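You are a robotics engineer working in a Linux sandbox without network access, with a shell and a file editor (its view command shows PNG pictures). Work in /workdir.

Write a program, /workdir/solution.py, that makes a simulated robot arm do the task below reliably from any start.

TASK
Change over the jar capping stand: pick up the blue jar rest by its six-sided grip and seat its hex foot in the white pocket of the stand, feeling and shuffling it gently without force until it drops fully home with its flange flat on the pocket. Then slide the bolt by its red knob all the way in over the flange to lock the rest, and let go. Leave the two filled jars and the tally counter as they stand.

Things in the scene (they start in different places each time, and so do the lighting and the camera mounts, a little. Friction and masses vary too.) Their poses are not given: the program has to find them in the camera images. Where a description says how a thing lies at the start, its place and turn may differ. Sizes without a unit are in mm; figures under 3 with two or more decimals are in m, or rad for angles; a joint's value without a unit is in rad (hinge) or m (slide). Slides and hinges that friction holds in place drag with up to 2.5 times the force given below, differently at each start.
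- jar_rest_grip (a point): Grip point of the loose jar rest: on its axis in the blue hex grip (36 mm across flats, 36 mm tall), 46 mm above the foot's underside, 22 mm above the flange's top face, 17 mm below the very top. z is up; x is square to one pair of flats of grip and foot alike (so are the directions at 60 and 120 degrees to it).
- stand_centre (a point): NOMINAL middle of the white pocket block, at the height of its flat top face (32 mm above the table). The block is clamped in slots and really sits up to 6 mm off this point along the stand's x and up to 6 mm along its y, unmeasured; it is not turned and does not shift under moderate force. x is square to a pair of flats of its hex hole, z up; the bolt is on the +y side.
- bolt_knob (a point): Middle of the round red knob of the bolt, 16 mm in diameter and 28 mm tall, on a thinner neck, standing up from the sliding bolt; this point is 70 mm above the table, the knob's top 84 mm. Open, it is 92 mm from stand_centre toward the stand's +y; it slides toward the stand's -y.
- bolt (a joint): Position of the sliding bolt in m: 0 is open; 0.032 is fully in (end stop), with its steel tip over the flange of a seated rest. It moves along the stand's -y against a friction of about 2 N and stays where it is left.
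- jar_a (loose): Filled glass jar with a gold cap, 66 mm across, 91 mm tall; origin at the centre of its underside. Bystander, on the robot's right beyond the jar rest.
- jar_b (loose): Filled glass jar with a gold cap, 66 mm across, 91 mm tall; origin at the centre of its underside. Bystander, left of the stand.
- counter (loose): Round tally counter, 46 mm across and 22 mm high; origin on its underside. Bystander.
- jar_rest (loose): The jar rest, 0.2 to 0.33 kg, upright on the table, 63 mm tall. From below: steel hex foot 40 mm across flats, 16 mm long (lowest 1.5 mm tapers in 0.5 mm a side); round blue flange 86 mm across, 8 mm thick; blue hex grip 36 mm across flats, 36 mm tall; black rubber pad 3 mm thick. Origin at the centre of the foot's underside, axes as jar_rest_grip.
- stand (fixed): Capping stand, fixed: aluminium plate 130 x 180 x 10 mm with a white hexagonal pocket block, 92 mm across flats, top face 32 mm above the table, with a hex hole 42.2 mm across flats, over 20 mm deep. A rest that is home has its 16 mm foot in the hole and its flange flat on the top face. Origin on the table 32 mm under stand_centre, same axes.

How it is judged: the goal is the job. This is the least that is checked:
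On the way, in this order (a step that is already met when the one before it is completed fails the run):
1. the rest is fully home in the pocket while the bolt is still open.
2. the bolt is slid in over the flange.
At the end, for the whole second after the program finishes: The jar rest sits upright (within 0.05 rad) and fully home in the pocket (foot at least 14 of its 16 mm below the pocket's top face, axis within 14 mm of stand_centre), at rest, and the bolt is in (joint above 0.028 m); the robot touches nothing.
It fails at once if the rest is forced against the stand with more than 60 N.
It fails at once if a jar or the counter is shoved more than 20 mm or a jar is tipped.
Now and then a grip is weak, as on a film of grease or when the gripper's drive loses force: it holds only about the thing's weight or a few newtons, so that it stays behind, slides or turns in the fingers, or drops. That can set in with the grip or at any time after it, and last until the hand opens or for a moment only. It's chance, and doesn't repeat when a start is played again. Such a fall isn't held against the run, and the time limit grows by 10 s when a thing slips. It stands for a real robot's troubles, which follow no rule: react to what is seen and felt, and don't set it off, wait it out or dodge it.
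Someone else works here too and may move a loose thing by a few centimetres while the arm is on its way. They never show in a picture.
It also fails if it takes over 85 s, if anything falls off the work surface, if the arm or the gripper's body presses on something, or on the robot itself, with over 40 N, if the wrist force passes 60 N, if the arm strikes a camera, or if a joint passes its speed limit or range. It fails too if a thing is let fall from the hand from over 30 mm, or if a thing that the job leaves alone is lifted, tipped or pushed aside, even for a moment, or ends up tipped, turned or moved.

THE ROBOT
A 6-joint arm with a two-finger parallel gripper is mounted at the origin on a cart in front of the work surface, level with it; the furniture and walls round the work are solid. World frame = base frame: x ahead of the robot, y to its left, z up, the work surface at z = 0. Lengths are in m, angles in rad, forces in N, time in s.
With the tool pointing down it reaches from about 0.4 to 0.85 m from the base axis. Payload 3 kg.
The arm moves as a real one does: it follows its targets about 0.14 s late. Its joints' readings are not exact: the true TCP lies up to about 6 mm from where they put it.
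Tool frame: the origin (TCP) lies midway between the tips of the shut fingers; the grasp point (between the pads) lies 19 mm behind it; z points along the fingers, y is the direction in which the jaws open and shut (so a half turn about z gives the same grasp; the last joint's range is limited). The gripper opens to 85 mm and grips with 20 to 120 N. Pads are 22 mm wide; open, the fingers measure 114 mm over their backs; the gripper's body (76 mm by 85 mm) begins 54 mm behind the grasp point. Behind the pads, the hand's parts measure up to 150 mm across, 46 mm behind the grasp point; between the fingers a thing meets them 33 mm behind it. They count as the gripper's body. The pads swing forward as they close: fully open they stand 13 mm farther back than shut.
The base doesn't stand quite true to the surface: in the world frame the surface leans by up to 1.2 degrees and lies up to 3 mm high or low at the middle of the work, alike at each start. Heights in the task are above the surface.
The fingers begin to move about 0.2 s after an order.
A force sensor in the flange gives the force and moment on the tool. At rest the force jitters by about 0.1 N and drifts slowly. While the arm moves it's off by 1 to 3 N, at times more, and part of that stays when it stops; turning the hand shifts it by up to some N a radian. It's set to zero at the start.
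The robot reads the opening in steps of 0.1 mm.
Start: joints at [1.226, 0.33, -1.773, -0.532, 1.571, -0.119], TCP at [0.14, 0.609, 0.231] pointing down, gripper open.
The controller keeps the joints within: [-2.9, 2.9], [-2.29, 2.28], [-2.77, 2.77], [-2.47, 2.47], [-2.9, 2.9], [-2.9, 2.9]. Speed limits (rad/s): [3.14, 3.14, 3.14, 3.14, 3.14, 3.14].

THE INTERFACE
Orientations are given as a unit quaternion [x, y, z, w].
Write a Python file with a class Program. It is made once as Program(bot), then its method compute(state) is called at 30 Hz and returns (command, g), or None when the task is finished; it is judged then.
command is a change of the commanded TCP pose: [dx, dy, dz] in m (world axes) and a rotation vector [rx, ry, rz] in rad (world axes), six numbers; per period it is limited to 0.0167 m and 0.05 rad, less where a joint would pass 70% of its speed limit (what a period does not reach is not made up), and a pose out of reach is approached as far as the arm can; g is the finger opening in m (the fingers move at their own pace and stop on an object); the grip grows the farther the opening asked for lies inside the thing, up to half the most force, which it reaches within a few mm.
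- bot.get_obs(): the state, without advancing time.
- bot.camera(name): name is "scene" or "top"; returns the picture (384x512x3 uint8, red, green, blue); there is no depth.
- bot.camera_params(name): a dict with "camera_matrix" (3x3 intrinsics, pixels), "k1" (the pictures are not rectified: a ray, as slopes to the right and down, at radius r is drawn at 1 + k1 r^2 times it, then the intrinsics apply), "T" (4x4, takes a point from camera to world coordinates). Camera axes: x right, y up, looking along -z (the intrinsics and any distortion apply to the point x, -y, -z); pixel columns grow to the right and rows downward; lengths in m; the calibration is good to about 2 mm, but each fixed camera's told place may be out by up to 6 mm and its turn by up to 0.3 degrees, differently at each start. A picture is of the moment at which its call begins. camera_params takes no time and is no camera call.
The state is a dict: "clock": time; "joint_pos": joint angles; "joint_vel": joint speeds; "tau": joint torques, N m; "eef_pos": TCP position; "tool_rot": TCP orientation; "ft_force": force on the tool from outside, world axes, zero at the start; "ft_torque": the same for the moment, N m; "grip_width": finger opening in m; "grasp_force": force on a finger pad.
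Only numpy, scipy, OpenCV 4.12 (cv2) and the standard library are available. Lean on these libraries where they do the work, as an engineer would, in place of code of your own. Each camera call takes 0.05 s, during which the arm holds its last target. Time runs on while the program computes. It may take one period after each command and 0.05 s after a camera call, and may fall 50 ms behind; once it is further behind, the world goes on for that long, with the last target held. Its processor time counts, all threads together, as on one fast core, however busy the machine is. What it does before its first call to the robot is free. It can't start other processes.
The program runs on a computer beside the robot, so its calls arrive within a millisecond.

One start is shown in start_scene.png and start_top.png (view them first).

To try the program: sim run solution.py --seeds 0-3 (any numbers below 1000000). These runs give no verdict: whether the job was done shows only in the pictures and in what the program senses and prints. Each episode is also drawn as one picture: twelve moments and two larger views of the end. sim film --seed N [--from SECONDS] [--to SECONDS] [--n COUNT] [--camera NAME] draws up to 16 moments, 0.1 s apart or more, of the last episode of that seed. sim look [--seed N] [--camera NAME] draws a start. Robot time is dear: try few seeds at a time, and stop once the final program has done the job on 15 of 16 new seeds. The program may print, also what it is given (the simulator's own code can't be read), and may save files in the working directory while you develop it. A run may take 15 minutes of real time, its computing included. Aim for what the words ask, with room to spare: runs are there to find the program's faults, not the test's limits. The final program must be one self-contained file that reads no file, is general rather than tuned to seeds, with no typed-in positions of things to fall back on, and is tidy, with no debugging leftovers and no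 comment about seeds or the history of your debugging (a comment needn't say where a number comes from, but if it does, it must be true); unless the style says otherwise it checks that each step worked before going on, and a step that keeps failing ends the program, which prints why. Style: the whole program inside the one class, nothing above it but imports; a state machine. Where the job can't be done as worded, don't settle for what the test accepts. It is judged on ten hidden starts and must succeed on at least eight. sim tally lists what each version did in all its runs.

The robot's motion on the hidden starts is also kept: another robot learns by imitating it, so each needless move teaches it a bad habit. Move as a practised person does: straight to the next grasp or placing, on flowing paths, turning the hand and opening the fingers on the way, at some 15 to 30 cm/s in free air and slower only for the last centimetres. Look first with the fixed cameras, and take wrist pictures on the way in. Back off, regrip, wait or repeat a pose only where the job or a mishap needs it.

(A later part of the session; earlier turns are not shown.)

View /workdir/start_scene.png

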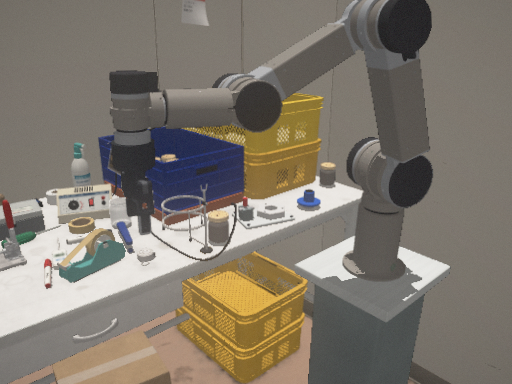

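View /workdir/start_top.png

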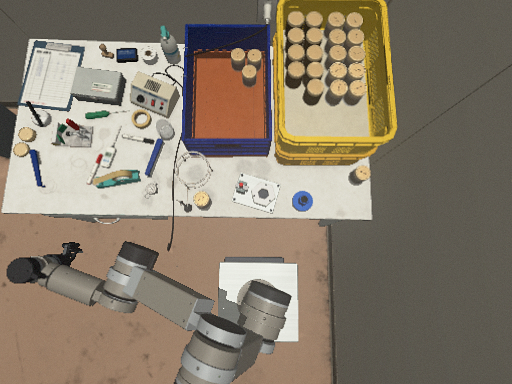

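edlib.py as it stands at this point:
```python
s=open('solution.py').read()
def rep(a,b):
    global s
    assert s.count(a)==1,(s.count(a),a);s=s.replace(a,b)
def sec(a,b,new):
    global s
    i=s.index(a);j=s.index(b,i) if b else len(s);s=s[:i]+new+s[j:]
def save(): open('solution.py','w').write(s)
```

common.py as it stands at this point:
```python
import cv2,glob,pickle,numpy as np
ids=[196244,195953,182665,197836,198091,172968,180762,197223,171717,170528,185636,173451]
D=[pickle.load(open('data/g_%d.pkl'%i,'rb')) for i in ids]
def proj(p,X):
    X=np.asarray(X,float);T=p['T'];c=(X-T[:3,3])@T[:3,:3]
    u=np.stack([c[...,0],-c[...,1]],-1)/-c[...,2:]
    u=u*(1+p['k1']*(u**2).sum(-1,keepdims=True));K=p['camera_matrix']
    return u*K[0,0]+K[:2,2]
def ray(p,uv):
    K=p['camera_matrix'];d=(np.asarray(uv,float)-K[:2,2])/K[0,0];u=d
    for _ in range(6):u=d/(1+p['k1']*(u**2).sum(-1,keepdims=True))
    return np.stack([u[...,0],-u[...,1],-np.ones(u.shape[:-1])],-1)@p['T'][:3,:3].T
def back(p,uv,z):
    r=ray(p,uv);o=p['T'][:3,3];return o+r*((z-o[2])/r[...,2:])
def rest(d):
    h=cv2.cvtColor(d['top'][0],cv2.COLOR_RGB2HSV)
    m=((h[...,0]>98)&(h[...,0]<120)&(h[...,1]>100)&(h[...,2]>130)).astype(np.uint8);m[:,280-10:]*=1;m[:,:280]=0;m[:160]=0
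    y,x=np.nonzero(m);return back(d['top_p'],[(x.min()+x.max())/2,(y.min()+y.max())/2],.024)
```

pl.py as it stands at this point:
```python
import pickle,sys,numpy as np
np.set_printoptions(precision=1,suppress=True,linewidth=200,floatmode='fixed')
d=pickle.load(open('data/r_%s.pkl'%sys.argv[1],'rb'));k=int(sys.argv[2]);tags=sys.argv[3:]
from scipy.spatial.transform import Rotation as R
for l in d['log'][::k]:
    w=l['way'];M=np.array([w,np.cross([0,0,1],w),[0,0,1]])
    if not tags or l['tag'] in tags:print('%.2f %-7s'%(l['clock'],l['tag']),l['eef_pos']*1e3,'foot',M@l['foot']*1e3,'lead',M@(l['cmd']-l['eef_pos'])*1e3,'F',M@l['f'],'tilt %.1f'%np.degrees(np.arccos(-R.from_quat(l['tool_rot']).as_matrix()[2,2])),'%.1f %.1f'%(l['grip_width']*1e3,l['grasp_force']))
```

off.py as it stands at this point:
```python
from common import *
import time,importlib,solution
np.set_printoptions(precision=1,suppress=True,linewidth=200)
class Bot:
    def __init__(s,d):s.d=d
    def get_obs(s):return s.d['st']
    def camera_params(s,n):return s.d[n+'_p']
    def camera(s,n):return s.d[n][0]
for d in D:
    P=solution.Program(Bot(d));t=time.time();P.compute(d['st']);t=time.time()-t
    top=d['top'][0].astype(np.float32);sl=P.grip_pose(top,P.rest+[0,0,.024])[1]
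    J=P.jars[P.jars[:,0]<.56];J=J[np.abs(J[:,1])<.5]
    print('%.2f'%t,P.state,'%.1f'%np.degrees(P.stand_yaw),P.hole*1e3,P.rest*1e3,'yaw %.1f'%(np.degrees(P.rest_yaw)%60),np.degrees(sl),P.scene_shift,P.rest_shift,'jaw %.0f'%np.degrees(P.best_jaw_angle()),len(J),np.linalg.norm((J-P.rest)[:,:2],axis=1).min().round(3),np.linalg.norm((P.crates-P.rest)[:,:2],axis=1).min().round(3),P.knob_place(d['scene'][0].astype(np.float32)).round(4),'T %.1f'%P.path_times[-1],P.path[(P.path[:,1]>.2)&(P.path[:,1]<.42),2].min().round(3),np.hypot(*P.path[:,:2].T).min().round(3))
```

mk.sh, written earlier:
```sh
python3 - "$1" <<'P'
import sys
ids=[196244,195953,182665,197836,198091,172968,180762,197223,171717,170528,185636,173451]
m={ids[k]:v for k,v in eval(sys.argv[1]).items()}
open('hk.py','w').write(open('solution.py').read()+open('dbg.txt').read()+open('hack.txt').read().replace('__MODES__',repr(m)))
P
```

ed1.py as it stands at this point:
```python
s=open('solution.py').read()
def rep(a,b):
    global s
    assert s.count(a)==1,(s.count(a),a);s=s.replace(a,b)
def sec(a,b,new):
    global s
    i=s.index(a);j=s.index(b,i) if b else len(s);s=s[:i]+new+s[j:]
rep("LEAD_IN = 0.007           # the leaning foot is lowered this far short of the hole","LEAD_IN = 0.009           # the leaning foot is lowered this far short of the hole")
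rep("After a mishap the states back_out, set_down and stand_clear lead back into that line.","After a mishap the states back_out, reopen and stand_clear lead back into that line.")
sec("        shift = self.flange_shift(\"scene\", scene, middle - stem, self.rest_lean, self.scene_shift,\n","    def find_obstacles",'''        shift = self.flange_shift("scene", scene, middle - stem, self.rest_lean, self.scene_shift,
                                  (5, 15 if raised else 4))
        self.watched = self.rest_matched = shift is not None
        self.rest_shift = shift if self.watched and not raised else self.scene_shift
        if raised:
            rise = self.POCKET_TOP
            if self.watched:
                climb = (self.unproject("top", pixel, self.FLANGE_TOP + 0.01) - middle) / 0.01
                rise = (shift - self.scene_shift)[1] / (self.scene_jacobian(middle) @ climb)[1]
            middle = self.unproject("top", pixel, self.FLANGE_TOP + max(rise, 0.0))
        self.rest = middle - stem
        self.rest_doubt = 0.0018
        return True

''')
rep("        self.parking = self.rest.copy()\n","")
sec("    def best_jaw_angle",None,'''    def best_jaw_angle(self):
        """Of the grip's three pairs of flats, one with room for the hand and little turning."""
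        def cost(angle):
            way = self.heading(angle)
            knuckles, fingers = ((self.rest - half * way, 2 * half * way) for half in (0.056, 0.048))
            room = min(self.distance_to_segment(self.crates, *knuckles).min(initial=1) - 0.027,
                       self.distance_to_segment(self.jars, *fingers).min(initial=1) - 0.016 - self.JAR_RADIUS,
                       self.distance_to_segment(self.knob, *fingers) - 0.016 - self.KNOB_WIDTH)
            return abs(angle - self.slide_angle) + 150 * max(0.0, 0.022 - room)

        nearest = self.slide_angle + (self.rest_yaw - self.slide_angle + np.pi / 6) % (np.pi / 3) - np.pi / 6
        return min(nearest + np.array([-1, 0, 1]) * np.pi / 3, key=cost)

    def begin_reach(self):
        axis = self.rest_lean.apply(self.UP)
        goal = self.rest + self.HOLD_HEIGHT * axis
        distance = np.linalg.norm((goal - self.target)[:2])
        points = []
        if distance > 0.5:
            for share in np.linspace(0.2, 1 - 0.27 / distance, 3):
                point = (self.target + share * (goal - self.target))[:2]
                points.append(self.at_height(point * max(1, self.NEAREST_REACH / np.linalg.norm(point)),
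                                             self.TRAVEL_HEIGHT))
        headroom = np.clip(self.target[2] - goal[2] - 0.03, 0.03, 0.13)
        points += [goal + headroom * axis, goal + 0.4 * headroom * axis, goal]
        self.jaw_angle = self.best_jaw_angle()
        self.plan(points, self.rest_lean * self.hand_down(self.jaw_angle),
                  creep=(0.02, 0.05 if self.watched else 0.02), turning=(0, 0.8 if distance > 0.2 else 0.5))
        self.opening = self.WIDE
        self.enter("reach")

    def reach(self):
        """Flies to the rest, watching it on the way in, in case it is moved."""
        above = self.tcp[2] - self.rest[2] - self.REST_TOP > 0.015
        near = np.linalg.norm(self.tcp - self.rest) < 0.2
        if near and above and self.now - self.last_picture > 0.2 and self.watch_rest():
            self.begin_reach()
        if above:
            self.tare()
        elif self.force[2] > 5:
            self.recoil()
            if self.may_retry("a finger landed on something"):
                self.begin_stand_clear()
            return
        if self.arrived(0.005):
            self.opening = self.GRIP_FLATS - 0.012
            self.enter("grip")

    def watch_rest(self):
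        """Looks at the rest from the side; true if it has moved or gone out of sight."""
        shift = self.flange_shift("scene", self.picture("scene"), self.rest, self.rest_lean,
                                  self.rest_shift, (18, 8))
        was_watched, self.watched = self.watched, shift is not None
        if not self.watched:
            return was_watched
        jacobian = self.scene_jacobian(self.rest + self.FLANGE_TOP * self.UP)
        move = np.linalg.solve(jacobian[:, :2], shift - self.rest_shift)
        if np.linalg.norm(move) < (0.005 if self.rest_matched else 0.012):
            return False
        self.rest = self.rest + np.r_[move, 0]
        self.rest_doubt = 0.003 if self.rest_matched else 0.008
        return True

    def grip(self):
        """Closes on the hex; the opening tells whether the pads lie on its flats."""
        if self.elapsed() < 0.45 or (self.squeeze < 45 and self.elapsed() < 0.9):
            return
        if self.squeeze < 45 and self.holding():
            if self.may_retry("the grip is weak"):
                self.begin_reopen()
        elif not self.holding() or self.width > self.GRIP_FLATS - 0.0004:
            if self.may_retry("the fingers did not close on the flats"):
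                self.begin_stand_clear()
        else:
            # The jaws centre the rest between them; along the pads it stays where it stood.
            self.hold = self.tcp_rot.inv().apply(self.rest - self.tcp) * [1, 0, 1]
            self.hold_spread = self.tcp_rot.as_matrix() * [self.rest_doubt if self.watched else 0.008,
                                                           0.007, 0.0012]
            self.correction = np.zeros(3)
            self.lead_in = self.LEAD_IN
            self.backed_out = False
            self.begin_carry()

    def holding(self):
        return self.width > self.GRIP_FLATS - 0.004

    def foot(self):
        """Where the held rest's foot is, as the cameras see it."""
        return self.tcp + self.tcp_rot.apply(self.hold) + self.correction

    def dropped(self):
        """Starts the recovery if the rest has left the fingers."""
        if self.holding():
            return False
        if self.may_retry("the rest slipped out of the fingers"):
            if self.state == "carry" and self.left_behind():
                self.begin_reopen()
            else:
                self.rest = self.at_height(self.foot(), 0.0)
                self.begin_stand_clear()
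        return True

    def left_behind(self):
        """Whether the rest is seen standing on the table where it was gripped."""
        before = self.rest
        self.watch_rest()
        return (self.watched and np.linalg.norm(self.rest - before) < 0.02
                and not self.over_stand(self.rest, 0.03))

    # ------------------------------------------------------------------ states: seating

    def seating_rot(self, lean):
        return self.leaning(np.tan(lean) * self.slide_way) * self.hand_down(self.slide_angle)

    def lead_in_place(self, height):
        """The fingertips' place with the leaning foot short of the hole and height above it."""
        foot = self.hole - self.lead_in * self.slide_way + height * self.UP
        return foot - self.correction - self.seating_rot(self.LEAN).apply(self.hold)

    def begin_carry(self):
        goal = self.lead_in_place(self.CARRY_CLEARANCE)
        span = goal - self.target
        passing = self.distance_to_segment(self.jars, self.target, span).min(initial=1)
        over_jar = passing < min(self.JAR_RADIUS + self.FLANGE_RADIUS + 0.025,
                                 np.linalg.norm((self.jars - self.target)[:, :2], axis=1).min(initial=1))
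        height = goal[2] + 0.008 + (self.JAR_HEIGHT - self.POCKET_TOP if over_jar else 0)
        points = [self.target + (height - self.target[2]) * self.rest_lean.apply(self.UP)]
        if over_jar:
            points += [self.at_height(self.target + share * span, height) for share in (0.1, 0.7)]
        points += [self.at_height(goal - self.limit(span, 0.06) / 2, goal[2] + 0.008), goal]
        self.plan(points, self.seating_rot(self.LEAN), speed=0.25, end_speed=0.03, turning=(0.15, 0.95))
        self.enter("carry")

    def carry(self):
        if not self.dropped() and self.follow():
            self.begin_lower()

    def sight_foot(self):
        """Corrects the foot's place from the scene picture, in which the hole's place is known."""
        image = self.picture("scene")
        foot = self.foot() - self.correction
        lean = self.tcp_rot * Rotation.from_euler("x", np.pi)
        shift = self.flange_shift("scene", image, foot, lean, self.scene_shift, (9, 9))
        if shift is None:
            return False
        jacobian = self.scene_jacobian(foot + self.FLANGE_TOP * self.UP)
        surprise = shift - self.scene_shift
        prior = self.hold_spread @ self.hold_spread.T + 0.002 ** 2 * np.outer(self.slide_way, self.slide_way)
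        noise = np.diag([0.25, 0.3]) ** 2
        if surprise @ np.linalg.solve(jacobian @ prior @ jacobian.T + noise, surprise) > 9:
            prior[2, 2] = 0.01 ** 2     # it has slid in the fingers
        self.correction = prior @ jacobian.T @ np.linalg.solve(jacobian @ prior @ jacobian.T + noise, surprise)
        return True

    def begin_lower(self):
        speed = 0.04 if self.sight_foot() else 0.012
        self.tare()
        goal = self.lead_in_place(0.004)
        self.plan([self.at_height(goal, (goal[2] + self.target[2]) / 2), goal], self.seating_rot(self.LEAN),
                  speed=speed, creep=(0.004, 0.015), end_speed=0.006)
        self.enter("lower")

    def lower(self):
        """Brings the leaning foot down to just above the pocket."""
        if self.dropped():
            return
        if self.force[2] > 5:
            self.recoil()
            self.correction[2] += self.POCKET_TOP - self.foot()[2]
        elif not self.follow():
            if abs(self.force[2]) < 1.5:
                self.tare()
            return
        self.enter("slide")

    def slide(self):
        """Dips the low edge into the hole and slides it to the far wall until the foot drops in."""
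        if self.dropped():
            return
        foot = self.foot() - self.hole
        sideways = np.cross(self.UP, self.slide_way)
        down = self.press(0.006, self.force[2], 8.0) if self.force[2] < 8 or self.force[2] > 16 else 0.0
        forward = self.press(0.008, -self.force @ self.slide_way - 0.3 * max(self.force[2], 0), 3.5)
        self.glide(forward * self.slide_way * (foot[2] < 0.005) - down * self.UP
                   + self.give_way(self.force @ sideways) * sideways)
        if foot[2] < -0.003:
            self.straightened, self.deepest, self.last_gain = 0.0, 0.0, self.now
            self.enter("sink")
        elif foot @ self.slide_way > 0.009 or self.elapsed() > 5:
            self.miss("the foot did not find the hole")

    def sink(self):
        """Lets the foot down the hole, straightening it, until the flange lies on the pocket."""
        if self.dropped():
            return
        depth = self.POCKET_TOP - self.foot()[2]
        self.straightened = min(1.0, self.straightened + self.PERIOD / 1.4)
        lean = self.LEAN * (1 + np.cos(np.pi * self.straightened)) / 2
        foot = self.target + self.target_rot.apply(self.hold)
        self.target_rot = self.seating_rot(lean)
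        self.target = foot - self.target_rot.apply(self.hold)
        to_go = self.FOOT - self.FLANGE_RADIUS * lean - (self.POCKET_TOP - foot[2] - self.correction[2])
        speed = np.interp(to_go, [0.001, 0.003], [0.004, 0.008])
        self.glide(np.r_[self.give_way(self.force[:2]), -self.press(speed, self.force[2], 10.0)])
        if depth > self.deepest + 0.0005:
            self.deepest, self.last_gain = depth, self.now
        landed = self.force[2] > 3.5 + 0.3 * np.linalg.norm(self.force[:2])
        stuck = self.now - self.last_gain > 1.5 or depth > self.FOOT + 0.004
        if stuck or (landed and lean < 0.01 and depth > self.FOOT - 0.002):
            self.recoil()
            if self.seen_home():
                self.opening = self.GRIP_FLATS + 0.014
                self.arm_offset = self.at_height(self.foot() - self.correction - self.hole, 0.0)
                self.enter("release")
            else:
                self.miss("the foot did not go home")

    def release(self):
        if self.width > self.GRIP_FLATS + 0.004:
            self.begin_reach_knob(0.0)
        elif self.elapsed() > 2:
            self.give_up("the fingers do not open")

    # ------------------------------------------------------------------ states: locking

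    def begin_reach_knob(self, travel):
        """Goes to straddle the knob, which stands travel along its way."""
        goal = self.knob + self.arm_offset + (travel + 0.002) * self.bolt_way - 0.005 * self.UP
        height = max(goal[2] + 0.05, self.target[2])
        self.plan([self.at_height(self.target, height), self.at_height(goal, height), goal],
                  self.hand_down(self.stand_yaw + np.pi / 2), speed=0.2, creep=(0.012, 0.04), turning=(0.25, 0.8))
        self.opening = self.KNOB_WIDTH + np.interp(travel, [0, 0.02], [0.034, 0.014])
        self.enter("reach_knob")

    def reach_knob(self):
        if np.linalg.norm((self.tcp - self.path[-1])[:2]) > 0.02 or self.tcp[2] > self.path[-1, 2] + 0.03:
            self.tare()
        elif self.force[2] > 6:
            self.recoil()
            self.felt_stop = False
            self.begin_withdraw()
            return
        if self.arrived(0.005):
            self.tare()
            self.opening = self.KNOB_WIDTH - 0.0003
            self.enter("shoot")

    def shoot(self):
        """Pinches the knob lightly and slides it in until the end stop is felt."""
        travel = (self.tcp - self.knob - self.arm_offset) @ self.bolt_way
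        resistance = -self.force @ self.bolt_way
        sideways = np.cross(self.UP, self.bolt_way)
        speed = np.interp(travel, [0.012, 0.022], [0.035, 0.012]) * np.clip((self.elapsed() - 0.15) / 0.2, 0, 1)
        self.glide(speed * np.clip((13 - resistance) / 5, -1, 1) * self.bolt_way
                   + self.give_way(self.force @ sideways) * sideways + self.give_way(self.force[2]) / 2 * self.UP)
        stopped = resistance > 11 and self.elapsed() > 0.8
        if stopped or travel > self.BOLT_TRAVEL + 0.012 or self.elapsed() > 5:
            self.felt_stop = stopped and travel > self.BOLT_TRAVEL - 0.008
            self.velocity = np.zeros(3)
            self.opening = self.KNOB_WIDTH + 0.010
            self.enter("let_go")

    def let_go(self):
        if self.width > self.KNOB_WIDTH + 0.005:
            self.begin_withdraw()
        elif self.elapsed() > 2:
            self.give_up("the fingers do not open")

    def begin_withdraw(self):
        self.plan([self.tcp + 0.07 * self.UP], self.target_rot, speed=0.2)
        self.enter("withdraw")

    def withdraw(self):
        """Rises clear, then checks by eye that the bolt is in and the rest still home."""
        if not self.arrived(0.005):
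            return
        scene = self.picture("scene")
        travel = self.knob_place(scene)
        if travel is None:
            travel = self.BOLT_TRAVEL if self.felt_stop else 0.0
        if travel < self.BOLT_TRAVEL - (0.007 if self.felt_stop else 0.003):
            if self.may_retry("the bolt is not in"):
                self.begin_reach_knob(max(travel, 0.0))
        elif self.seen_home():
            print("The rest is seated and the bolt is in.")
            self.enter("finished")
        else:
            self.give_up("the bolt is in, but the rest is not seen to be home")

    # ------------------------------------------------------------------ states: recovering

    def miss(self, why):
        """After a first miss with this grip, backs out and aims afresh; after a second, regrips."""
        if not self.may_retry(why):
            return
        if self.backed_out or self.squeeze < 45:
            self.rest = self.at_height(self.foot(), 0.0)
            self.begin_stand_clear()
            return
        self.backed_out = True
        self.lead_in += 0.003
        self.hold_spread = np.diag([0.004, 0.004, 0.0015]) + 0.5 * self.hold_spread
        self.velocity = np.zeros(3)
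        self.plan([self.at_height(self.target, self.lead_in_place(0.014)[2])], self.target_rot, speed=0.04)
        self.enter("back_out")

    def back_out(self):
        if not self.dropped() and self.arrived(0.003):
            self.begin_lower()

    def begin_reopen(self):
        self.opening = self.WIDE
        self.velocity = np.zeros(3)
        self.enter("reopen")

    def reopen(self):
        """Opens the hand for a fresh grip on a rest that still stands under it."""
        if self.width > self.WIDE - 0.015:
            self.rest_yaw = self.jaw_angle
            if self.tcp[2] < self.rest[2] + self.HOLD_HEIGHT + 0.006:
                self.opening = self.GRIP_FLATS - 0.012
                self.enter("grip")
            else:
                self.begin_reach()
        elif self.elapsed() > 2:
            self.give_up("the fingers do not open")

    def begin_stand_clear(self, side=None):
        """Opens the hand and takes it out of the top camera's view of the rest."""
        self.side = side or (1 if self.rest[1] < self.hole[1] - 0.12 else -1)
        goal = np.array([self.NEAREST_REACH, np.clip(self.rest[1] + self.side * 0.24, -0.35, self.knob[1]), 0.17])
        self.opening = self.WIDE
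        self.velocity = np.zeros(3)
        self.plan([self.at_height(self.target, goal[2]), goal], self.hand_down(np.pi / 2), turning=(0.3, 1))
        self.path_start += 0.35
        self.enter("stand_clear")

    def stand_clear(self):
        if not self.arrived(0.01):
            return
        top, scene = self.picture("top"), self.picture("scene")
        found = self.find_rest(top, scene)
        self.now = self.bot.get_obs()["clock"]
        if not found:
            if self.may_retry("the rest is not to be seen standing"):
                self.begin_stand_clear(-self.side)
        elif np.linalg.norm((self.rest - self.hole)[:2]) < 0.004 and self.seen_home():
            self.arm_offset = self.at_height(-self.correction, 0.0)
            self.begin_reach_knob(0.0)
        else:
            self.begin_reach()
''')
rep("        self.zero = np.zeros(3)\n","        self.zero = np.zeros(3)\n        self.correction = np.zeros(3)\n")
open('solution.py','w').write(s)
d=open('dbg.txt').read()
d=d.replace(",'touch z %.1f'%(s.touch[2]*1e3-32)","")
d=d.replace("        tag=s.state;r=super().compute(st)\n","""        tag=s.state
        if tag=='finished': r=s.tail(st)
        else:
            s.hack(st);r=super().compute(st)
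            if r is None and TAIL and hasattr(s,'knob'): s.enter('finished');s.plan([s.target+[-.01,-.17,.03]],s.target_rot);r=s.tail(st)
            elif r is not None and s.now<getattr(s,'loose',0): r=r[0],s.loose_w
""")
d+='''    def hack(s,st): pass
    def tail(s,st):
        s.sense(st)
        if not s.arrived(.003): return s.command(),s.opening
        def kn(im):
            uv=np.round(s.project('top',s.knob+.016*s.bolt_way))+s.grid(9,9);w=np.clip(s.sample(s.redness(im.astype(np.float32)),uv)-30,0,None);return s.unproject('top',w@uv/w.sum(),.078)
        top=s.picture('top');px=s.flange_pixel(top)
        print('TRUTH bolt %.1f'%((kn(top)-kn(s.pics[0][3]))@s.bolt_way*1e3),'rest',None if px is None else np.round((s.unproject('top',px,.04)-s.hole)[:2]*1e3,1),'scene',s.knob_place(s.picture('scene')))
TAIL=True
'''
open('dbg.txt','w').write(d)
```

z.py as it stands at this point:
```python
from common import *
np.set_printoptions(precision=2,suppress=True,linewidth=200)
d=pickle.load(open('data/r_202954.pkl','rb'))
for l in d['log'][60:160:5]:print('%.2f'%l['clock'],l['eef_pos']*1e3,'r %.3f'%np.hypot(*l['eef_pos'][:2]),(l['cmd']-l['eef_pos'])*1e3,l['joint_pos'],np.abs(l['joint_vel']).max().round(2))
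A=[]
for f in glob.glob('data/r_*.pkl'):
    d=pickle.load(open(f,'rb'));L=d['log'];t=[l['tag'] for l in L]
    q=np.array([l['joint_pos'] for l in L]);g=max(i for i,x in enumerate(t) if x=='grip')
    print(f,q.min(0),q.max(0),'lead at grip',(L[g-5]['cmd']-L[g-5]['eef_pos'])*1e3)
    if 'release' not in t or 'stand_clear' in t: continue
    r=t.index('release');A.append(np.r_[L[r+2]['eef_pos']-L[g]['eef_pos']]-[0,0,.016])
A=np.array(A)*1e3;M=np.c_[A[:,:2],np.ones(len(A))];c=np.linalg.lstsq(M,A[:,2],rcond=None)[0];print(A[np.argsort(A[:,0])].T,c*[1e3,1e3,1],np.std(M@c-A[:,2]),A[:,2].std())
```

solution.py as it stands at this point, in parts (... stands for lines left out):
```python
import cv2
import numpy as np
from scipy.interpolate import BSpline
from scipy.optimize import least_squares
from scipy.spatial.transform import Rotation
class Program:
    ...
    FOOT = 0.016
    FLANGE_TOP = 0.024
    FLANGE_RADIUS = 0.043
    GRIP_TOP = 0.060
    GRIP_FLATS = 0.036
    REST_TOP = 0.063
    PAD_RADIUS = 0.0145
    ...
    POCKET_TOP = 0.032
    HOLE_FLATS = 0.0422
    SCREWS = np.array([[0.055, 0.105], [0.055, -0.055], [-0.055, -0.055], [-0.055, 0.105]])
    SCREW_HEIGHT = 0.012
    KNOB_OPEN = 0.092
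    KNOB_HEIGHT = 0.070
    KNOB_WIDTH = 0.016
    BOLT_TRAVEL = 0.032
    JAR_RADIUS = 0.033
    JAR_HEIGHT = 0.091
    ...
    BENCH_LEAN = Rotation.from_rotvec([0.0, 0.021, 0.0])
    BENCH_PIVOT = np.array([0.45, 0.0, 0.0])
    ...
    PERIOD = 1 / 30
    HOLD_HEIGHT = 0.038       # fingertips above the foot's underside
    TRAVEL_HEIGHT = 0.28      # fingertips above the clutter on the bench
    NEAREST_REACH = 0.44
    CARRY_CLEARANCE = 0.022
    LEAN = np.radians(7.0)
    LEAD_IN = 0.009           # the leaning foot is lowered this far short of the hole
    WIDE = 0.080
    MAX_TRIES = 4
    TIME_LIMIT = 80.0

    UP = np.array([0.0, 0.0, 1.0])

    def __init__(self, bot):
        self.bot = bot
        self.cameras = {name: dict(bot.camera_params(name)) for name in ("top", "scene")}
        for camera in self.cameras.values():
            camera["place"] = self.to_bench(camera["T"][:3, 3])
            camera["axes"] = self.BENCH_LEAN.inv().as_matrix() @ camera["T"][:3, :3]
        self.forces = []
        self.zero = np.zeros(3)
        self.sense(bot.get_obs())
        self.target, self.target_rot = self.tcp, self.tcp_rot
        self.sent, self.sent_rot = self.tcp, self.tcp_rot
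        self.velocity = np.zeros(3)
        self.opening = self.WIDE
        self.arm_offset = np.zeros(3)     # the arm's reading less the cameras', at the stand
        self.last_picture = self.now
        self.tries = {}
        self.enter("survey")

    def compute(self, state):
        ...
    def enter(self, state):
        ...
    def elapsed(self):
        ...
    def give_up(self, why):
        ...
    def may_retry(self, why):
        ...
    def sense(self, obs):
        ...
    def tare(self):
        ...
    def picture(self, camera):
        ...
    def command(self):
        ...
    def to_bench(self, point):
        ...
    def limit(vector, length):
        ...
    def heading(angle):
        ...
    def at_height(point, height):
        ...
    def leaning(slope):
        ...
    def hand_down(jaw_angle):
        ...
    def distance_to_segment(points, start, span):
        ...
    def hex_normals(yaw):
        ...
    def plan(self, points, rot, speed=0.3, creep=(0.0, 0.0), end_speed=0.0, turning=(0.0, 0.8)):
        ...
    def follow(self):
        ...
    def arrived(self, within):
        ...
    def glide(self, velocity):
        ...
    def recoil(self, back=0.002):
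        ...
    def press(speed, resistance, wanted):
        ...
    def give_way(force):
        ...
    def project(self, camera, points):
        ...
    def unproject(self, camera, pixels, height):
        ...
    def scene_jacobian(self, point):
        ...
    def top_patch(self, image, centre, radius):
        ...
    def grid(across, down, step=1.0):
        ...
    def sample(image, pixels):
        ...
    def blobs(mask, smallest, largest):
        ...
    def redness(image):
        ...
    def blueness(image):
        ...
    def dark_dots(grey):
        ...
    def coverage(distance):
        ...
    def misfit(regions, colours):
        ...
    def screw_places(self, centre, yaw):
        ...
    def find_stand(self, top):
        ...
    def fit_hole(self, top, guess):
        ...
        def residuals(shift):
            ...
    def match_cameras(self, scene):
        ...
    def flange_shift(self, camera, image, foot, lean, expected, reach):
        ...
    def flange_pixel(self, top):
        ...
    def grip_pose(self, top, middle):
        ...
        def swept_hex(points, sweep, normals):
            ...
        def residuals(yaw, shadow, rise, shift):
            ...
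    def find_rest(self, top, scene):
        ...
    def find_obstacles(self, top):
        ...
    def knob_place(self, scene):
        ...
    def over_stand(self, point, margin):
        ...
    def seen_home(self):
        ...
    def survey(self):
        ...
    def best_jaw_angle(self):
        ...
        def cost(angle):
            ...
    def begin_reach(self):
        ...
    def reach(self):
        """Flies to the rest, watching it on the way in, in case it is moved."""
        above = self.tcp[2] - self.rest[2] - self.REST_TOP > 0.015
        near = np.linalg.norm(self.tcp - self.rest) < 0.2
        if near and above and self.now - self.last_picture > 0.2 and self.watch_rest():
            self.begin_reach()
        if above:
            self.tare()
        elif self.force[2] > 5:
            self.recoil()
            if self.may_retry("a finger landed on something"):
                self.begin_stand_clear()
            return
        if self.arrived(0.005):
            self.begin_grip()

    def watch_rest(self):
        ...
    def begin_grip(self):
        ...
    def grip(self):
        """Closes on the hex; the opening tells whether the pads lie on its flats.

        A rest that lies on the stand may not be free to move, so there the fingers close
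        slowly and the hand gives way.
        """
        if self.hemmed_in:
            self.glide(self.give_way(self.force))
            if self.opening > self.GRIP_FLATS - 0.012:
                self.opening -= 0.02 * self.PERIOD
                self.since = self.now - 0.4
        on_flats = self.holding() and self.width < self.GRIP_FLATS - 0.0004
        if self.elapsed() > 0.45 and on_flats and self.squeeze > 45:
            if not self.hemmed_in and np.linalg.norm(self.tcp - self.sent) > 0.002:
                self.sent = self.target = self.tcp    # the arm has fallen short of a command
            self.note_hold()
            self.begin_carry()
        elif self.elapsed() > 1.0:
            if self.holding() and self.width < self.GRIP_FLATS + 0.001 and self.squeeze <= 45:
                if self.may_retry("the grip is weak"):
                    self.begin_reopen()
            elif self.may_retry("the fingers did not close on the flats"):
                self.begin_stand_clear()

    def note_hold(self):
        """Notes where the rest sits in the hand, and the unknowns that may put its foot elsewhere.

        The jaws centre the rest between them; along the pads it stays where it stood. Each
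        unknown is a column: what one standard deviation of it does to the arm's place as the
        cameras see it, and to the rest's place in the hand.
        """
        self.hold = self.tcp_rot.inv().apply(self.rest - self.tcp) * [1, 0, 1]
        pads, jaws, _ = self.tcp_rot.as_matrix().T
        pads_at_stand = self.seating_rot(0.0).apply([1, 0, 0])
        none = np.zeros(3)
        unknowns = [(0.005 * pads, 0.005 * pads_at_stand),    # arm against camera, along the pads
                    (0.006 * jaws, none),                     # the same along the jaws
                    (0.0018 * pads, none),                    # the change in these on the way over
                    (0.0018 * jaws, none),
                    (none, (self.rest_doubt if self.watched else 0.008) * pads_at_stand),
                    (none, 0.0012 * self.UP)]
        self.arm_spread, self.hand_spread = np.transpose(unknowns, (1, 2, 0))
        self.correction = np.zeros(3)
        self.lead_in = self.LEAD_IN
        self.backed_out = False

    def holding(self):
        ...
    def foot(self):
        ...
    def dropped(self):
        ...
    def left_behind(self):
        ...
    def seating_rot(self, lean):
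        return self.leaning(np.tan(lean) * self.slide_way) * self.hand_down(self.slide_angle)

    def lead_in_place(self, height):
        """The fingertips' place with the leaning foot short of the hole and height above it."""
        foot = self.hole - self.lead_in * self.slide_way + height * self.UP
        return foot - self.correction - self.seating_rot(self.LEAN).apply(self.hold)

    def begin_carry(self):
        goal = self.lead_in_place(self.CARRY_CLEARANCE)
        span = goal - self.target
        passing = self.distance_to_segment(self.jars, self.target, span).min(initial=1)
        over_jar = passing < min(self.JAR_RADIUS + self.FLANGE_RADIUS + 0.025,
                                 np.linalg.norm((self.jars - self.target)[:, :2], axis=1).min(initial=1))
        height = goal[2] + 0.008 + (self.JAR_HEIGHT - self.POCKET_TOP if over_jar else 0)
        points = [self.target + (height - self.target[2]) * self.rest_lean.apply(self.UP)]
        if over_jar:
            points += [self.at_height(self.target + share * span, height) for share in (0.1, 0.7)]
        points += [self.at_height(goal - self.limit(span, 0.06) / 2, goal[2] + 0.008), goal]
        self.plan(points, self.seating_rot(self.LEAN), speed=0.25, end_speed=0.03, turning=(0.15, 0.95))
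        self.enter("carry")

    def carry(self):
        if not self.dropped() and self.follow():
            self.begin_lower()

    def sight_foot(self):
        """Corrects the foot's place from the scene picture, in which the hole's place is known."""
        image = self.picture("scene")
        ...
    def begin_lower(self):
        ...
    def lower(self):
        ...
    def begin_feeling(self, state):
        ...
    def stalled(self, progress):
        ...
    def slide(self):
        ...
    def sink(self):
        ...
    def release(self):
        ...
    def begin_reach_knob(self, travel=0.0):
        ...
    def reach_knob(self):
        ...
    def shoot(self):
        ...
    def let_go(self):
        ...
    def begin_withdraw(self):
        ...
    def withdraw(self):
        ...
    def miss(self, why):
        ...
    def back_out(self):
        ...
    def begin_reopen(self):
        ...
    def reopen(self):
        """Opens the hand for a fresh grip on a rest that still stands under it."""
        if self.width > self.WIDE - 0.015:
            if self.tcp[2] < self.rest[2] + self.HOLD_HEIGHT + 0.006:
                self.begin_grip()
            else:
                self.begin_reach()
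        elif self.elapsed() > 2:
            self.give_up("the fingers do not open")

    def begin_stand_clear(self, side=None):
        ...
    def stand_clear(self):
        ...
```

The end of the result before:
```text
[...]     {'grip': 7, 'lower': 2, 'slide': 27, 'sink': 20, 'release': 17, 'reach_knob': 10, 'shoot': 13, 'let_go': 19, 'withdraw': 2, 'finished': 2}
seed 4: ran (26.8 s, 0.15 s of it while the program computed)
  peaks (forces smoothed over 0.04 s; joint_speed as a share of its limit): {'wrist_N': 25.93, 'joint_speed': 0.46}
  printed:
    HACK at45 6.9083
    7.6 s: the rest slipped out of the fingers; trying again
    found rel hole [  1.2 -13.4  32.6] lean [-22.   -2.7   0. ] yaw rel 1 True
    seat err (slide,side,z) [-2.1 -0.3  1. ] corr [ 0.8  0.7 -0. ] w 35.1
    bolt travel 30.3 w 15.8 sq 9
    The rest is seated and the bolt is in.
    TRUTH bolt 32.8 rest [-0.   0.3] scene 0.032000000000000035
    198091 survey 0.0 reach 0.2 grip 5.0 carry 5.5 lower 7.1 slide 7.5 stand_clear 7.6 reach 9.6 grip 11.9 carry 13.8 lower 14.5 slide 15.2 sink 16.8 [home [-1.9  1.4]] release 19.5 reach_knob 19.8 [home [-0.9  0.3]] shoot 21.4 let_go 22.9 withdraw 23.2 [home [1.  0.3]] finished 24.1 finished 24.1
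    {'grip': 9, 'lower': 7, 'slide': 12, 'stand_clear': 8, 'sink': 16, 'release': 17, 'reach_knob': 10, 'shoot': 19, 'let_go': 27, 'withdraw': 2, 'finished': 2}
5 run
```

```bash
cd /workdir; cat > ed5.py <<'E'
from edlib import *
sec("        elif self.elapsed() > 1.0:\n","    def note_hold",'''        elif self.elapsed() > 0.9:
            self.mend_grip()

    def mend_grip(self):
        """Regrips on the spot if the grip is only weak or askew; otherwise takes a new look."""
        if self.holding() and self.squeeze <= 45 and self.width < self.GRIP_FLATS + 0.001:
            if self.may_retry("the grip is weak"):
                self.begin_reopen()
        elif self.may_retry("the fingers did not close on the flats"):
            if self.holding() and self.twists and not self.hemmed_in:
                # The opening tells how far askew the hex is, but not which way.
                corners = self.GRIP_FLATS / np.cos(np.pi / 6)
                askew = np.pi / 6 - np.arccos(min(1.0, (self.width + self.PAD_GIVE) / corners))
                self.rest_yaw = self.jaw_angle = self.jaw_angle + self.twists.pop() * askew
                self.begin_reopen()
            else:
                self.begin_stand_clear()

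''')
rep("    WIDE = 0.080\n","    WIDE = 0.080\n    PAD_GIVE = 0.0014         # the opening reads this much less than a firmly gripped thing\n")
rep("        self.tries = {}\n","        self.tries = {}\n        self.twists = [-1, 1]\n")
rep("""+ 0.006:
                self.begin_grip()""","""+ 0.006:
                self.target_rot = self.rest_lean * self.hand_down(self.jaw_angle)
                self.begin_grip()""")
sec("    def begin_carry(self):","    def carry(self)",'''    def begin_carry(self):
        """Plans the way to above the pocket: low, but over any jar and bowed away from the crates."""
        goal = self.lead_in_place(self.CARRY_CLEARANCE)
        span = goal - self.target
        bow = np.clip(0.085 - self.distance_to_segment(self.crates, self.target, span).min(initial=1), 0, 0.03)
        passing = self.distance_to_segment(self.jars, self.target + self.limit(span, 0.02), span)
        over_jar = passing.min(initial=1) < self.JAR_RADIUS + self.FLANGE_RADIUS + 0.025 + bow
        height = goal[2] + 0.008 + (self.JAR_HEIGHT - self.POCKET_TOP if over_jar else 0)
        points = [self.target + (height - self.target[2]) * self.rest_lean.apply(self.UP)]
        for share in (0.1, 0.7) if over_jar else (0.5,) if bow > 0 else ():
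            points.append(self.at_height(self.target + share * span - [1.5 * bow, 0, 0], height))
        points += [self.at_height(goal - self.limit(span, 0.06) / 2, goal[2] + 0.008), goal]
        self.plan(points, self.seating_rot(self.LEAN), speed=0.25, end_speed=0.03, turning=(0.15, 0.95))
        self.enter("carry")

''')
save()
h=open('hack.txt').read()
h=h.replace("    def hack(s,st):\n        m=MODES.get(s.key,'')\n","""    def watch_rest(s):
        m=MODES.get(s.key,'')
        if m.startswith('blind') and not s.tries:
            s.last_picture=s.now
            if s.done: return False
            s.done=True;s.watched=False;s.rest=s.rest+float(m[6:])*1e-3*s.heading(s.jaw_angle+(np.pi/2 if m[5]=='x' else 0));return True
        return super().watch_rest()
    def hack(s,st):
        m=MODES.get(s.key,'')
        if m=='weak' and s.state=='grip' and not s.tries: s.loose=s.now+.05;s.loose_w=.0355
        if m=='weak' and s.state=='shoot' and not s.done and s.elapsed()>.7: s.done=True;s.since-=5
""")
open('hack.txt','w').write(h)
E
python3 ed5.py; sh mk.sh "{4:'blindx-18',5:'yaw10',6:'weak',7:'blindy30'}"; sim run hk.py --seeds 4-7 | grep -v drawn
cat > z.py <<'E'
from common import *
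for f in glob.glob('data/r_*.pkl'):
    d=pickle.load(open(f,'rb'));r=[-l['f']@d['info']['bolt_way'] for l in d['log'] if l['tag']=='shoot']
    if len(r)>40:print('%.1f'%max(r[24:-5]),end=' ')
E
python3 z.py; sim look --seed 100 --camera top
```

```text
seed 4: ran (20.03 s, 0.08 s of it while the program computed)
  peaks (forces smoothed over 0.04 s; joint_speed as a share of its limit): {'wrist_N': 24.99, 'joint_speed': 0.46}
  printed:
    seat err (slide,side,z) [-1.7  0.4 -0.8] corr [-14.6  -3.6  -0.7] w 34.2
    bolt travel 31.6 w 15.8 sq 8
    The rest is seated and the bolt is in.
    TRUTH bolt 32.8 rest [-0.8  0. ] scene 0.032000000000000035
    198091 survey 0.0 reach 0.2 reach 3.7 grip 5.6 carry 6.2 lower 7.7 slide 8.5 sink 10.0 [home [-1.3  0. ]] release 12.8 reach_knob 13.0 [home [-0.4  0.2]] shoot 14.6 let_go 16.2 withdraw 16.5 [home [1.1 0.3]] finished 17.4 finished 17.4
    {'grip': 9, 'lower': 1, 'slide': 2, 'sink': 14, 'release': 21, 'reach_knob': 15, 'shoot': 16, 'let_go': 26, 'withdraw': 2, 'finished': 3}
seed 5: ran (25.47 s, 0.09 s of it while the program computed)
  peaks (forces smoothed over 0.04 s; joint_speed as a share of its limit): {'wrist_N': 34.22, 'joint_speed': 0.46}
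  printed:
    6.1 s: the fingers did not close on the flats; trying again
    7.5 s: the fingers did not close on the flats; trying again
    9.1 s: the rest slipped out of the fingers; trying again
    seat err (slide,side,z) [-0.7  2.   0.3] corr [4.4 0.6 0.3] w 34.6
    bolt travel 31.0 w 15.8 sq 9
    The rest is seated and the bolt is in.
    TRUTH bolt 32.3 rest [-0.9  0. ] scene 0.031250000000000035
    172968 survey 0.0 reach 0.2 grip 5.2 reopen 6.1 grip 6.6 reopen 7.5 grip 7.9 carry 8.6 reopen 9.1 reach 9.6 grip 10.6 carry 11.1 lower 13.2 slide 13.9 sink 15.7 [home [-1.   2.1]] release 18.2 reach_knob 18.4 [home [-0.5  1.8]] shoot 20.1 let_go 21.6 withdraw 21.9 [home [0.9 1.6]] finished 22.8 finished 22.8
    {'grip': 34, 'reopen': 34, 'lower': 1, 'slide': 8, 'sink': 14, 'release': 16, 'reach_knob': 9, 'shoot': 17, 'let_go': 27, 'withdraw': 2, 'finished': 2}
seed 6: ran (23.69 s, 0.09 s of it while the program computed)
  peaks (forces smoothed over 0.04 s; joint_speed as a share of its limit): {'wrist_N': 18.93, 'joint_speed': 0.46}
  printed:
    5.7 s: the grip is weak; trying again
    seat err (slide,side,z) [-0.8  1.7  0. ] corr [ 0.3 -3.8  0.4] w 34.6
    bolt travel 15.4 w 15.8 sq 5
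    17.3 s: the bolt is not in; trying again
    bolt travel 32.9 w 15.8 sq 9
    The rest is seated and the bolt is in.
    TRUTH bolt 31.2 rest [-1.2 -0.5] scene 0.031000000000000038
    180762 survey 0.0 reach 0.2 grip 4.8 reopen 5.7 grip 6.2 carry 6.7 lower 8.4 slide 9.1 sink 11.0 [home [-2.1  0.5]] release 13.4 reach_knob 13.7 [home [-1.7  0.3]] shoot 15.4 let_go 16.1 withdraw 16.4 reach_knob 17.3 [home [-0.7  0.3]] shoot 18.4 let_go 19.9 withdraw 20.2 [home [-0.1  0.2]] finished 21.1 finished 21.1
    {'grip': 11, 'reopen': 11, 'lower': 1, 'slide': 9, 'sink': 13, 'release': 17, 'reach_knob': 9, 'shoot': 18, 'let_go': 20, 'withdraw': 2, 'finished': 2}
seed 7: ran (23.93 s, 0.15 s of it while the program computed)
  peaks (forces smoothed over 0.04 s; joint_speed as a share of its limit): {'wrist_N': 24.72, 'joint_speed': 0.46}
  printed:
    5.1 s: a finger landed on something; trying again
    found rel hole [  40.6 -199.9    0. ] lean [0. 0. 0.] yaw rel -5 True
    seat err (slide,side,z) [-0.2  1.9 -0.2] corr [-0.  -2.5 -0.1] w 34.6
    bolt travel 34.8 w 15.8 sq 8
    The rest is seated and the bolt is in.
    TRUTH bolt 31.9 rest [-1.2  0. ] scene 0.033000000000000036
    197223 survey 0.0 reach 0.2 reach 3.5 stand_clear 5.1 reach 7.2 grip 9.5 carry 10.0 lower 11.5 slide 12.1 sink 13.7 [home [-1.   0.1]] release 16.4 reach_knob 16.7 [home [-1.   0.3]] shoot 18.4 let_go 20.2 withdraw 20.4 [home [-0.2  0.6]] finished 21.3 finished 21.3
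    {'stand_clear': 15, 'grip': 9, 'lower': 1, 'slide': 6, 'sink': 16, 'release': 22, 'reach_knob': 12, 'shoot': 16, 'let_go': 26, 'withdraw': 1, 'finished': 2}
4 run
5.5 3.8 3.6 4.6 4.4 5.7 5.3 4.8 5.5 6.0 3.1 3.2 3.7 4.4 5.3 5.1 3.7 4.9 4.4 4.5 2.9 5.0 4.6 picture: /workdir/pics/look_1.png
```

```bash
cd /workdir; python3 pl.py 172968 2 grip reopen | sed -n 6,48p| cut -c1-36,58-170; for i in $(seq 101 140); do sim look --seed $i --camera top >/dev/null; done; ls pics | grep -c look
cat > z.py <<'E'
from common import *
import solution,os
from off import Bot
P=solution.Program(Bot(D[10]))
fs=sorted(glob.glob('pics/look_*.png'),key=os.path.getmtime);t=[]
print(cv2.imread(fs[0]).shape)
for f in fs:
    im=cv2.imread(f)[...,::-1].astype(np.float32)
    ok=P.find_stand(im);px=P.flange_pixel(im);P.find_obstacles(im)
    if not ok or px is None: print(f,'FAIL',ok,px);continue
    m=P.unproject('top',px,.024);y,sl=P.grip_pose(im,m);g=im.mean(2)
    sc=np.sqrt(P.sample(P.dark_dots(g),P.project('top',P.screw_places(P.stand_centre,P.stand_yaw)))).round(1)
    dj=np.sort(np.linalg.norm((P.jars-m)[:,:2],axis=1))
    off=solution.Rotation.from_euler('z',-P.stand_yaw).apply(P.hole-P.stand_centre)[:2]
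    print(f[10:-4],'%5.1f'%np.degrees(P.stand_yaw),sc,off*1e3,m[:2]*1e3,np.degrees(sl),'jar %.3f crate %.3f'%(dj[0],np.linalg.norm((P.crates-m)[:,:2],axis=1).min()),((P.jars[:,0]<.55)&(np.abs(P.jars[:,1])<.52)).sum())
E
python3 z.py | tail -42
```

```text
5.61 grip    [ 394.0 -374.6   38.7] ad [-0.1  0.3 -0.7] F [-0.9 -0.0 -0.7] tilt 1.1 57.8 0.0
5.67 grip    [ 394.0 -374.7   38.6] ad [-0.1  0.3 -0.6] F [-0.9  0.0 -0.7] tilt 1.1 47.8 0.0
5.74 grip    [ 394.1 -374.8   38.8] ad [ 0.1  0.3 -0.8] F [ 1.8  1.1 11.3] tilt 1.1 37.5 36.0
5.81 grip    [ 394.3 -375.0   39.2] ad [ 0.4  0.5 -1.2] F [1.2 0.7 9.5] tilt 1.1 36.5 58.9
5.88 grip    [ 394.3 -375.1   39.2] ad [ 0.4  0.4 -1.2] F [ 1.4  0.9 10.4] tilt 1.1 36.5 58.9
5.94 grip    [ 394.3 -375.0   39.2] ad [ 0.4  0.4 -1.2] F [ 1.5  0.9 10.6] tilt 1.1 36.5 58.9
6.01 grip    [ 394.3 -375.1   39.2] ad [ 0.4  0.4 -1.2] F [ 1.4  0.8 10.4] tilt 1.1 36.5 58.9
6.08 grip    [ 394.3 -375.0   39.2] ad [ 0.4  0.4 -1.2] F [ 1.2  0.8 10.4] tilt 1.1 36.5 58.9
6.14 grip    [ 394.3 -375.0   39.2] ad [ 0.4  0.4 -1.2] F [ 1.4  0.9 10.5] tilt 1.1 36.5 58.9
6.21 reopen  [ 394.3 -375.0   39.2] ad [ 0.4  0.4 -1.2] F [ 1.4  0.9 10.4] tilt 1.1 36.5 58.9
6.28 reopen  [ 394.3 -375.0   39.2] ad [ 0.4  0.5 -1.2] F [ 1.3  0.9 10.5] tilt 1.1 36.5 58.9
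6.34 reopen  [ 394.3 -375.0   39.2] ad [ 0.4  0.4 -1.2] F [ 1.4  0.8 10.5] tilt 1.1 36.5 58.9
6.41 reopen  [ 394.3 -375.0   39.1] ad [ 0.3  0.4 -1.1] F [-0.6  0.2 -0.4] tilt 1.1 44.8 0.0
6.47 reopen  [ 394.3 -375.0   39.1] ad [ 0.4  0.4 -1.1] F [ 0.2  0.2 -0.8] tilt 1.1 54.6 0.0
6.54 reopen  [ 394.3 -375.0   39.1] ad [ 0.4  0.4 -1.1] F [-0.2 -0.0 -0.3] tilt 1.1 64.3 0.0
6.61 grip    [ 394.3 -375.0   39.1] ad [ 0.4  0.4 -1.1] F [-0.2  0.1 -0.2] tilt 1.1 73.7 0.0
6.67 grip    [ 394.3 -375.0   39.1] ad [ 0.4  0.4 -1.1] F [-0.5 -0.2  0.2] tilt 1.1 79.8 0.0
6.74 grip    [ 394.3 -375.0   39.1] ad [ 0.4  0.4 -1.1] F [-0.4  0.6  0.0] tilt 1.1 80.0 0.0
6.81 grip    [ 394.3 -375.0   39.1] ad [ 0.4  0.4 -1.1] F [-0.1  0.7  0.0] tilt 1.1 76.5 0.0
6.88 grip    [ 394.3 -375.0   39.1] ad [ 0.4  0.4 -1.1] F [-0.0  0.6 -0.7] tilt 1.1 67.4 0.0
6.94 grip    [ 394.3 -375.0   39.1] ad [ 0.4  0.4 -1.1] F [ 0.2  0.7 -0.7] tilt 1.1 57.8 0.0
7.01 grip    [ 394.3 -375.0   39.1] ad [ 0.4  0.4 -1.1] F [ 0.5  0.7 -0.6] tilt 1.1 47.8 0.0
7.08 grip    [ 394.4 -375.2   39.3] ad [ 0.6  0.5 -1.3] F [ 2.8  1.9 14.1] tilt 1.0 37.7 57.2
7.14 grip    [ 394.4 -375.2   39.3] ad [ 0.6  0.5 -1.3] F [ 3.6  2.2 33.3] tilt 1.0 37.5 56.1
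7.21 grip    [ 394.4 -375.2   39.3] ad [ 0.6  0.5 -1.3] F [ 3.5  2.3 33.4] tilt 1.0 37.5 56.2
7.28 grip    [ 394.4 -375.2   39.3] ad [ 0.6  0.5 -1.3] F [ 3.6  2.3 33.4] tilt 1.0 37.5 56.2
7.34 grip    [ 394.4 -375.2   39.3] ad [ 0.6  0.5 -1.3] F [ 3.5  2.3 33.3] tilt 1.0 37.5 56.2
7.41 grip    [ 394.4 -375.2   39.3] ad [ 0.6  0.5 -1.3] F [ 3.5  2.2 33.5] tilt 1.0 37.5 56.2
7.47 grip    [ 394.4 -375.2   39.3] ad [ 0.6  0.5 -1.3] F [ 3.5  2.3 33.4] tilt 1.0 37.5 56.2
7.54 reopen  [ 394.4 -375.2   39.3] ad [ 0.6  0.5 -1.3] F [ 3.6  2.3 33.4] tilt 1.0 37.5 56.2
7.61 reopen  [ 394.4 -375.2   39.3] ad [ 0.6  0.5 -1.3] F [ 3.6  2.2 33.3] tilt 1.0 37.5 56.2
7.67 reopen  [ 394.4 -375.2   39.3] ad [ 0.6  0.5 -1.3] F [ 3.5  2.1 33.4] tilt 1.0 37.5 56.2
7.74 reopen  [ 394.2 -375.0   39.0] ad [ 0.3  0.4 -1.0] F [ 2.5  1.8 15.7] tilt 1.1 41.0 0.0
7.81 reopen  [ 394.3 -375.0   39.1] ad [ 0.4  0.4 -1.1] F [ 0.4  0.9 -0.3] tilt 1.1 50.8 0.0
7.88 reopen  [ 394.3 -375.0   39.1] ad [ 0.4  0.4 -1.1] F [ 0.1  0.9 -0.5] tilt 1.1 60.5 0.0
7.94 grip    [ 394.3 -375.0   39.1] ad [ 0.4  0.4 -1.1] F [ 0.2  0.9 -0.6] tilt 1.1 70.1 0.0
8.01 grip    [ 394.3 -375.0   39.1] ad [ 0.4  0.4 -1.1] F [ 0.3  0.6 -0.4] tilt 1.1 78.9 0.0
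8.07 grip    [ 394.3 -375.0   39.1] ad [ 0.4  0.4 -1.1] F [ 0.4  0.1 -0.1] tilt 1.1 80.0 0.0
8.14 grip    [ 394.3 -375.0   39.1] ad [ 0.4  0.4 -1.1] F [-0.1 -0.1 -0.4] tilt 1.1 76.5 0.0
8.21 grip    [ 394.3 -375.0   39.1] ad [ 0.4  0.4 -1.1] F [-0.4  0.5 -0.1] tilt 1.1 67.4 0.0
8.28 grip    [ 394.3 -375.0   39.1] ad [ 0.4  0.4 -1.1] F [-0.2  0.2 -0.6] tilt 1.1 57.8 0.0
8.34 grip    [ 394.3 -375.0   39.1] ad [ 0.4  0.4 -1.1] F [-0.2  0.1 -0.3] tilt 1.1 47.8 0.0
8.41 grip    [ 394.3 -375.0   39.1] ad [ 0.4  0.4 -1.1] F [0.7 0.4 5.7] tilt 1.1 37.5 17.5
41
(384, 512, 3)
1 -19.5 [7.7 7.2 7.7 7.8] [6.1 1. ] [ 400.9 -332. ] [ 1.2 -1.7] jar 0.120 crate 0.151 2
2  -0.4 [7.6 8.2 8.2 9. ] [-2.3  4.3] [ 393.3 -109.4] [-0.4  0.9] jar 0.317 crate 0.148 2
3 -13.2 [8.7 7.3 7.3 7.9] [ 1.9 -0.2] [ 414.8 -255.6] [-0.7  0.3] jar 0.206 crate 0.127 2
4   7.3 [8.2 8.6 9.2 8.2] [ 4.4 -4.5] [ 403.9 -286.8] [2.  2.8] jar 0.112 crate 0.107 2
5 -27.2 [7.6 8.5 8.1 8.4] [-1.   2.1] [ 325.3 -317.5] [0.6 0.3] jar 0.153 crate 0.177 2
6  -4.2 [8.  8.  7.3 7.8] [-0.9 -3.6] [ 378.3 -238.6] [-0.1 -0.8] jar 0.207 crate 0.175 2
7  -8.3 [7.  7.2 6.1 8.1] [ 6.  -5.8] [ 357.7 -178.5] [ 3.5 -3.1] jar 0.234 crate 0.163 2
8  -1.1 [8.1 8.5 8.4 8.4] [ 0.6 -5.1] [ 326.5 -287.3] [ 0.5 -0.6] jar 0.168 crate 0.170 2
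9 -18.5 [8.3 8.9 8.2 8.3] [-2.9 -4.8] [ 370.7 -346.6] [-0.2 -1.1] jar 0.117 crate 0.119 2
10 -13.4 [8.1 8.3 7.8 8.4] [ 1.6 -4.3] [ 422.3 -212.5] [ 1.6 -1.7] jar 0.229 crate 0.093 2
11  -8.5 [8.1 7.5 6.9 8.3] [-2.9  5. ] [ 434.4 -207.8] [-0.8 -2.7] jar 0.218 crate 0.077 2
12  -3.5 [6.3 6.3 7.1 6.3] [-0.9 -4.7] [ 281.9 -409.2] [ 1.7 -0.8] jar 0.118 crate 0.195 2
13 -28.7 [8.  7.9 7.9 8.4] [-5.5  0.3] [ 341.8 -293.7] [-0.5 -0.5] jar 0.137 crate 0.154 2
14  -3.9 [8.2 8.  7.4 7.7] [-1.5  5.3] [ 450.5 -290.6] [-1.6 -1.7] jar 0.130 crate 0.079 2
15  -0.6 [7.8 8.2 7.6 7.7] [1.3 1.1] [ 334.  -333.4] [ 0.4 -0.1] jar 0.124 crate 0.180 1
16   3.1 [8.7 7.8 8.5 7.8] [-5.6 -5.1] [ 356.1 -423.2] [0.3 0.1] jar 0.138 crate 0.129 2
17  12.0 [7.4 6.9 6.6 8. ] [ 0.2 -0.2] [ 429.6 -217.6] [ 0.6 -1. ] jar 0.197 crate 0.097 2
18 -14.0 [6.9 8.2 8.5 7.8] [-1.8 -3.6] [ 411.3 -430.7] [-0.2  1.9] jar 0.124 crate 0.096 2
19 -18.1 [8.7 8.7 8.2 7.8] [-0.1 -5.7] [ 428.6 -359.1] [ 0.9 -2.1] jar 0.104 crate 0.083 2
20 -17.1 [9.2 7.7 8.1 7.4] [ 3.4 -5.1] [ 375.  -141.8] [ 1.7 -0.8] jar 0.304 crate 0.167 2
21  -0.1 [8.  8.5 8.3 8.6] [ 0.9 -0.3] [ 383.4 -143.9] [-1.2 -2.8] jar 0.254 crate 0.168 2
22   3.6 [8.2 7.8 8.  8. ] [0.3 4.2] [ 377.7 -285.1] [2.2 0.1] jar 0.155 crate 0.182 2
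23 -12.9 [8.3 7.  7.3 8. ] [4.1 0.1] [ 376.5 -257.9] [ 2.2 -0.1] jar 0.192 crate 0.191 2
24 -18.3 [8.3 7.8 6.6 7.9] [-4.3  4.1] [ 454.8 -304. ] [-1.5 -3.3] jar 0.123 crate 0.095 2
25  -2.2 [8.9 8.3 8.6 8.4] [2.5 5. ] [ 400.8 -220.5] [ 2.2 -0.6] jar 0.217 crate 0.087 2
26 -20.6 [7.7 7.9 7.4 7.5] [-5.1  3.8] [ 413.4 -229.3] [0.5 0.3] jar 0.207 crate 0.136 2
27  13.2 [8.1 7.6 7.8 7.7] [-5.2 -4.9] [ 476.4 -149.9] [-0.5 -3.8] jar 0.263 crate 0.074 2
28   9.7 [7.2 7.1 7.6 7.1] [-2.9  1. ] [ 344.5 -299.5] [ 0.1 -1.4] jar 0.179 crate 0.196 2
29  -6.7 [8.8 9.1 8.4 8.7] [-6.4  0.4] [ 377.8 -303.3] [ 0.7 -2. ] jar 0.176 crate 0.190 2
30  11.7 [8.  8.  8.1 8.2] [4.1 2.5] [ 372.9 -315.9] [-0.7 -1.4] jar 0.108 crate 0.153 2
31  -2.5 [7.9 8.2 8.2 8.2] [ 3.  -1.4] [ 458.9 -138.4] [0.5 0.9] jar 0.283 crate 0.125 2
32 -23.1 [7.9 8.7 7.6 8.7] [-3.5  6. ] [ 435.4 -209.7] [-1.8 -0.5] jar 0.221 crate 0.108 2
33   6.7 [7.3 8.2 8.8 8.5] [1.6 0.4] [ 352.2 -276.4] [-0.5 -1. ] jar 0.160 crate 0.178 2
34  -1.2 [7.  7.8 8.4 6.7] [ 1.1 -4.2] [ 359.8 -263.8] [1.2 1.7] jar 0.189 crate 0.176 2
35  -1.3 [8.7 7.2 8.1 8.7] [-3.7  2.4] [ 357.6 -298.1] [ 2.  -1.2] jar 0.144 crate 0.119 2
36  12.3 [7.3 7.6 7.4 8.1] [-3.6 -1.6] [ 359.6 -256.1] [-0.7 -1.3] jar 0.181 crate 0.180 2
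37 -15.1 [7.4 7.7 7.7 7.6] [ 4.5 -0.1] [ 374.7 -235.1] [-0.8  0.1] jar 0.190 crate 0.151 2
38  -0.6 [8.2 8.9 8.5 8.3] [-0.5 -0. ] [ 388.3 -346.7] [ 1.3 -1.3] jar 0.132 crate 0.152 2
39  13.2 [7.8 7.9 7.4 7.8] [3.6 1. ] [ 391.9 -238.2] [ 1.3 -0.1] jar 0.195 crate 0.136 2
40 -28.6 [8.4 8.2 8.5 8.3] [ 4.2 -5.1] [ 373.1 -284.3] [ 0.4 -0.2] jar 0.145 crate 0.106 2
41 -17.6 [8.5 7.3 6.8 7.3] [1.9 0.2] [ 336.5 -287.6] [-0.2 -0.3] jar 0.523 crate 0.197 1
```

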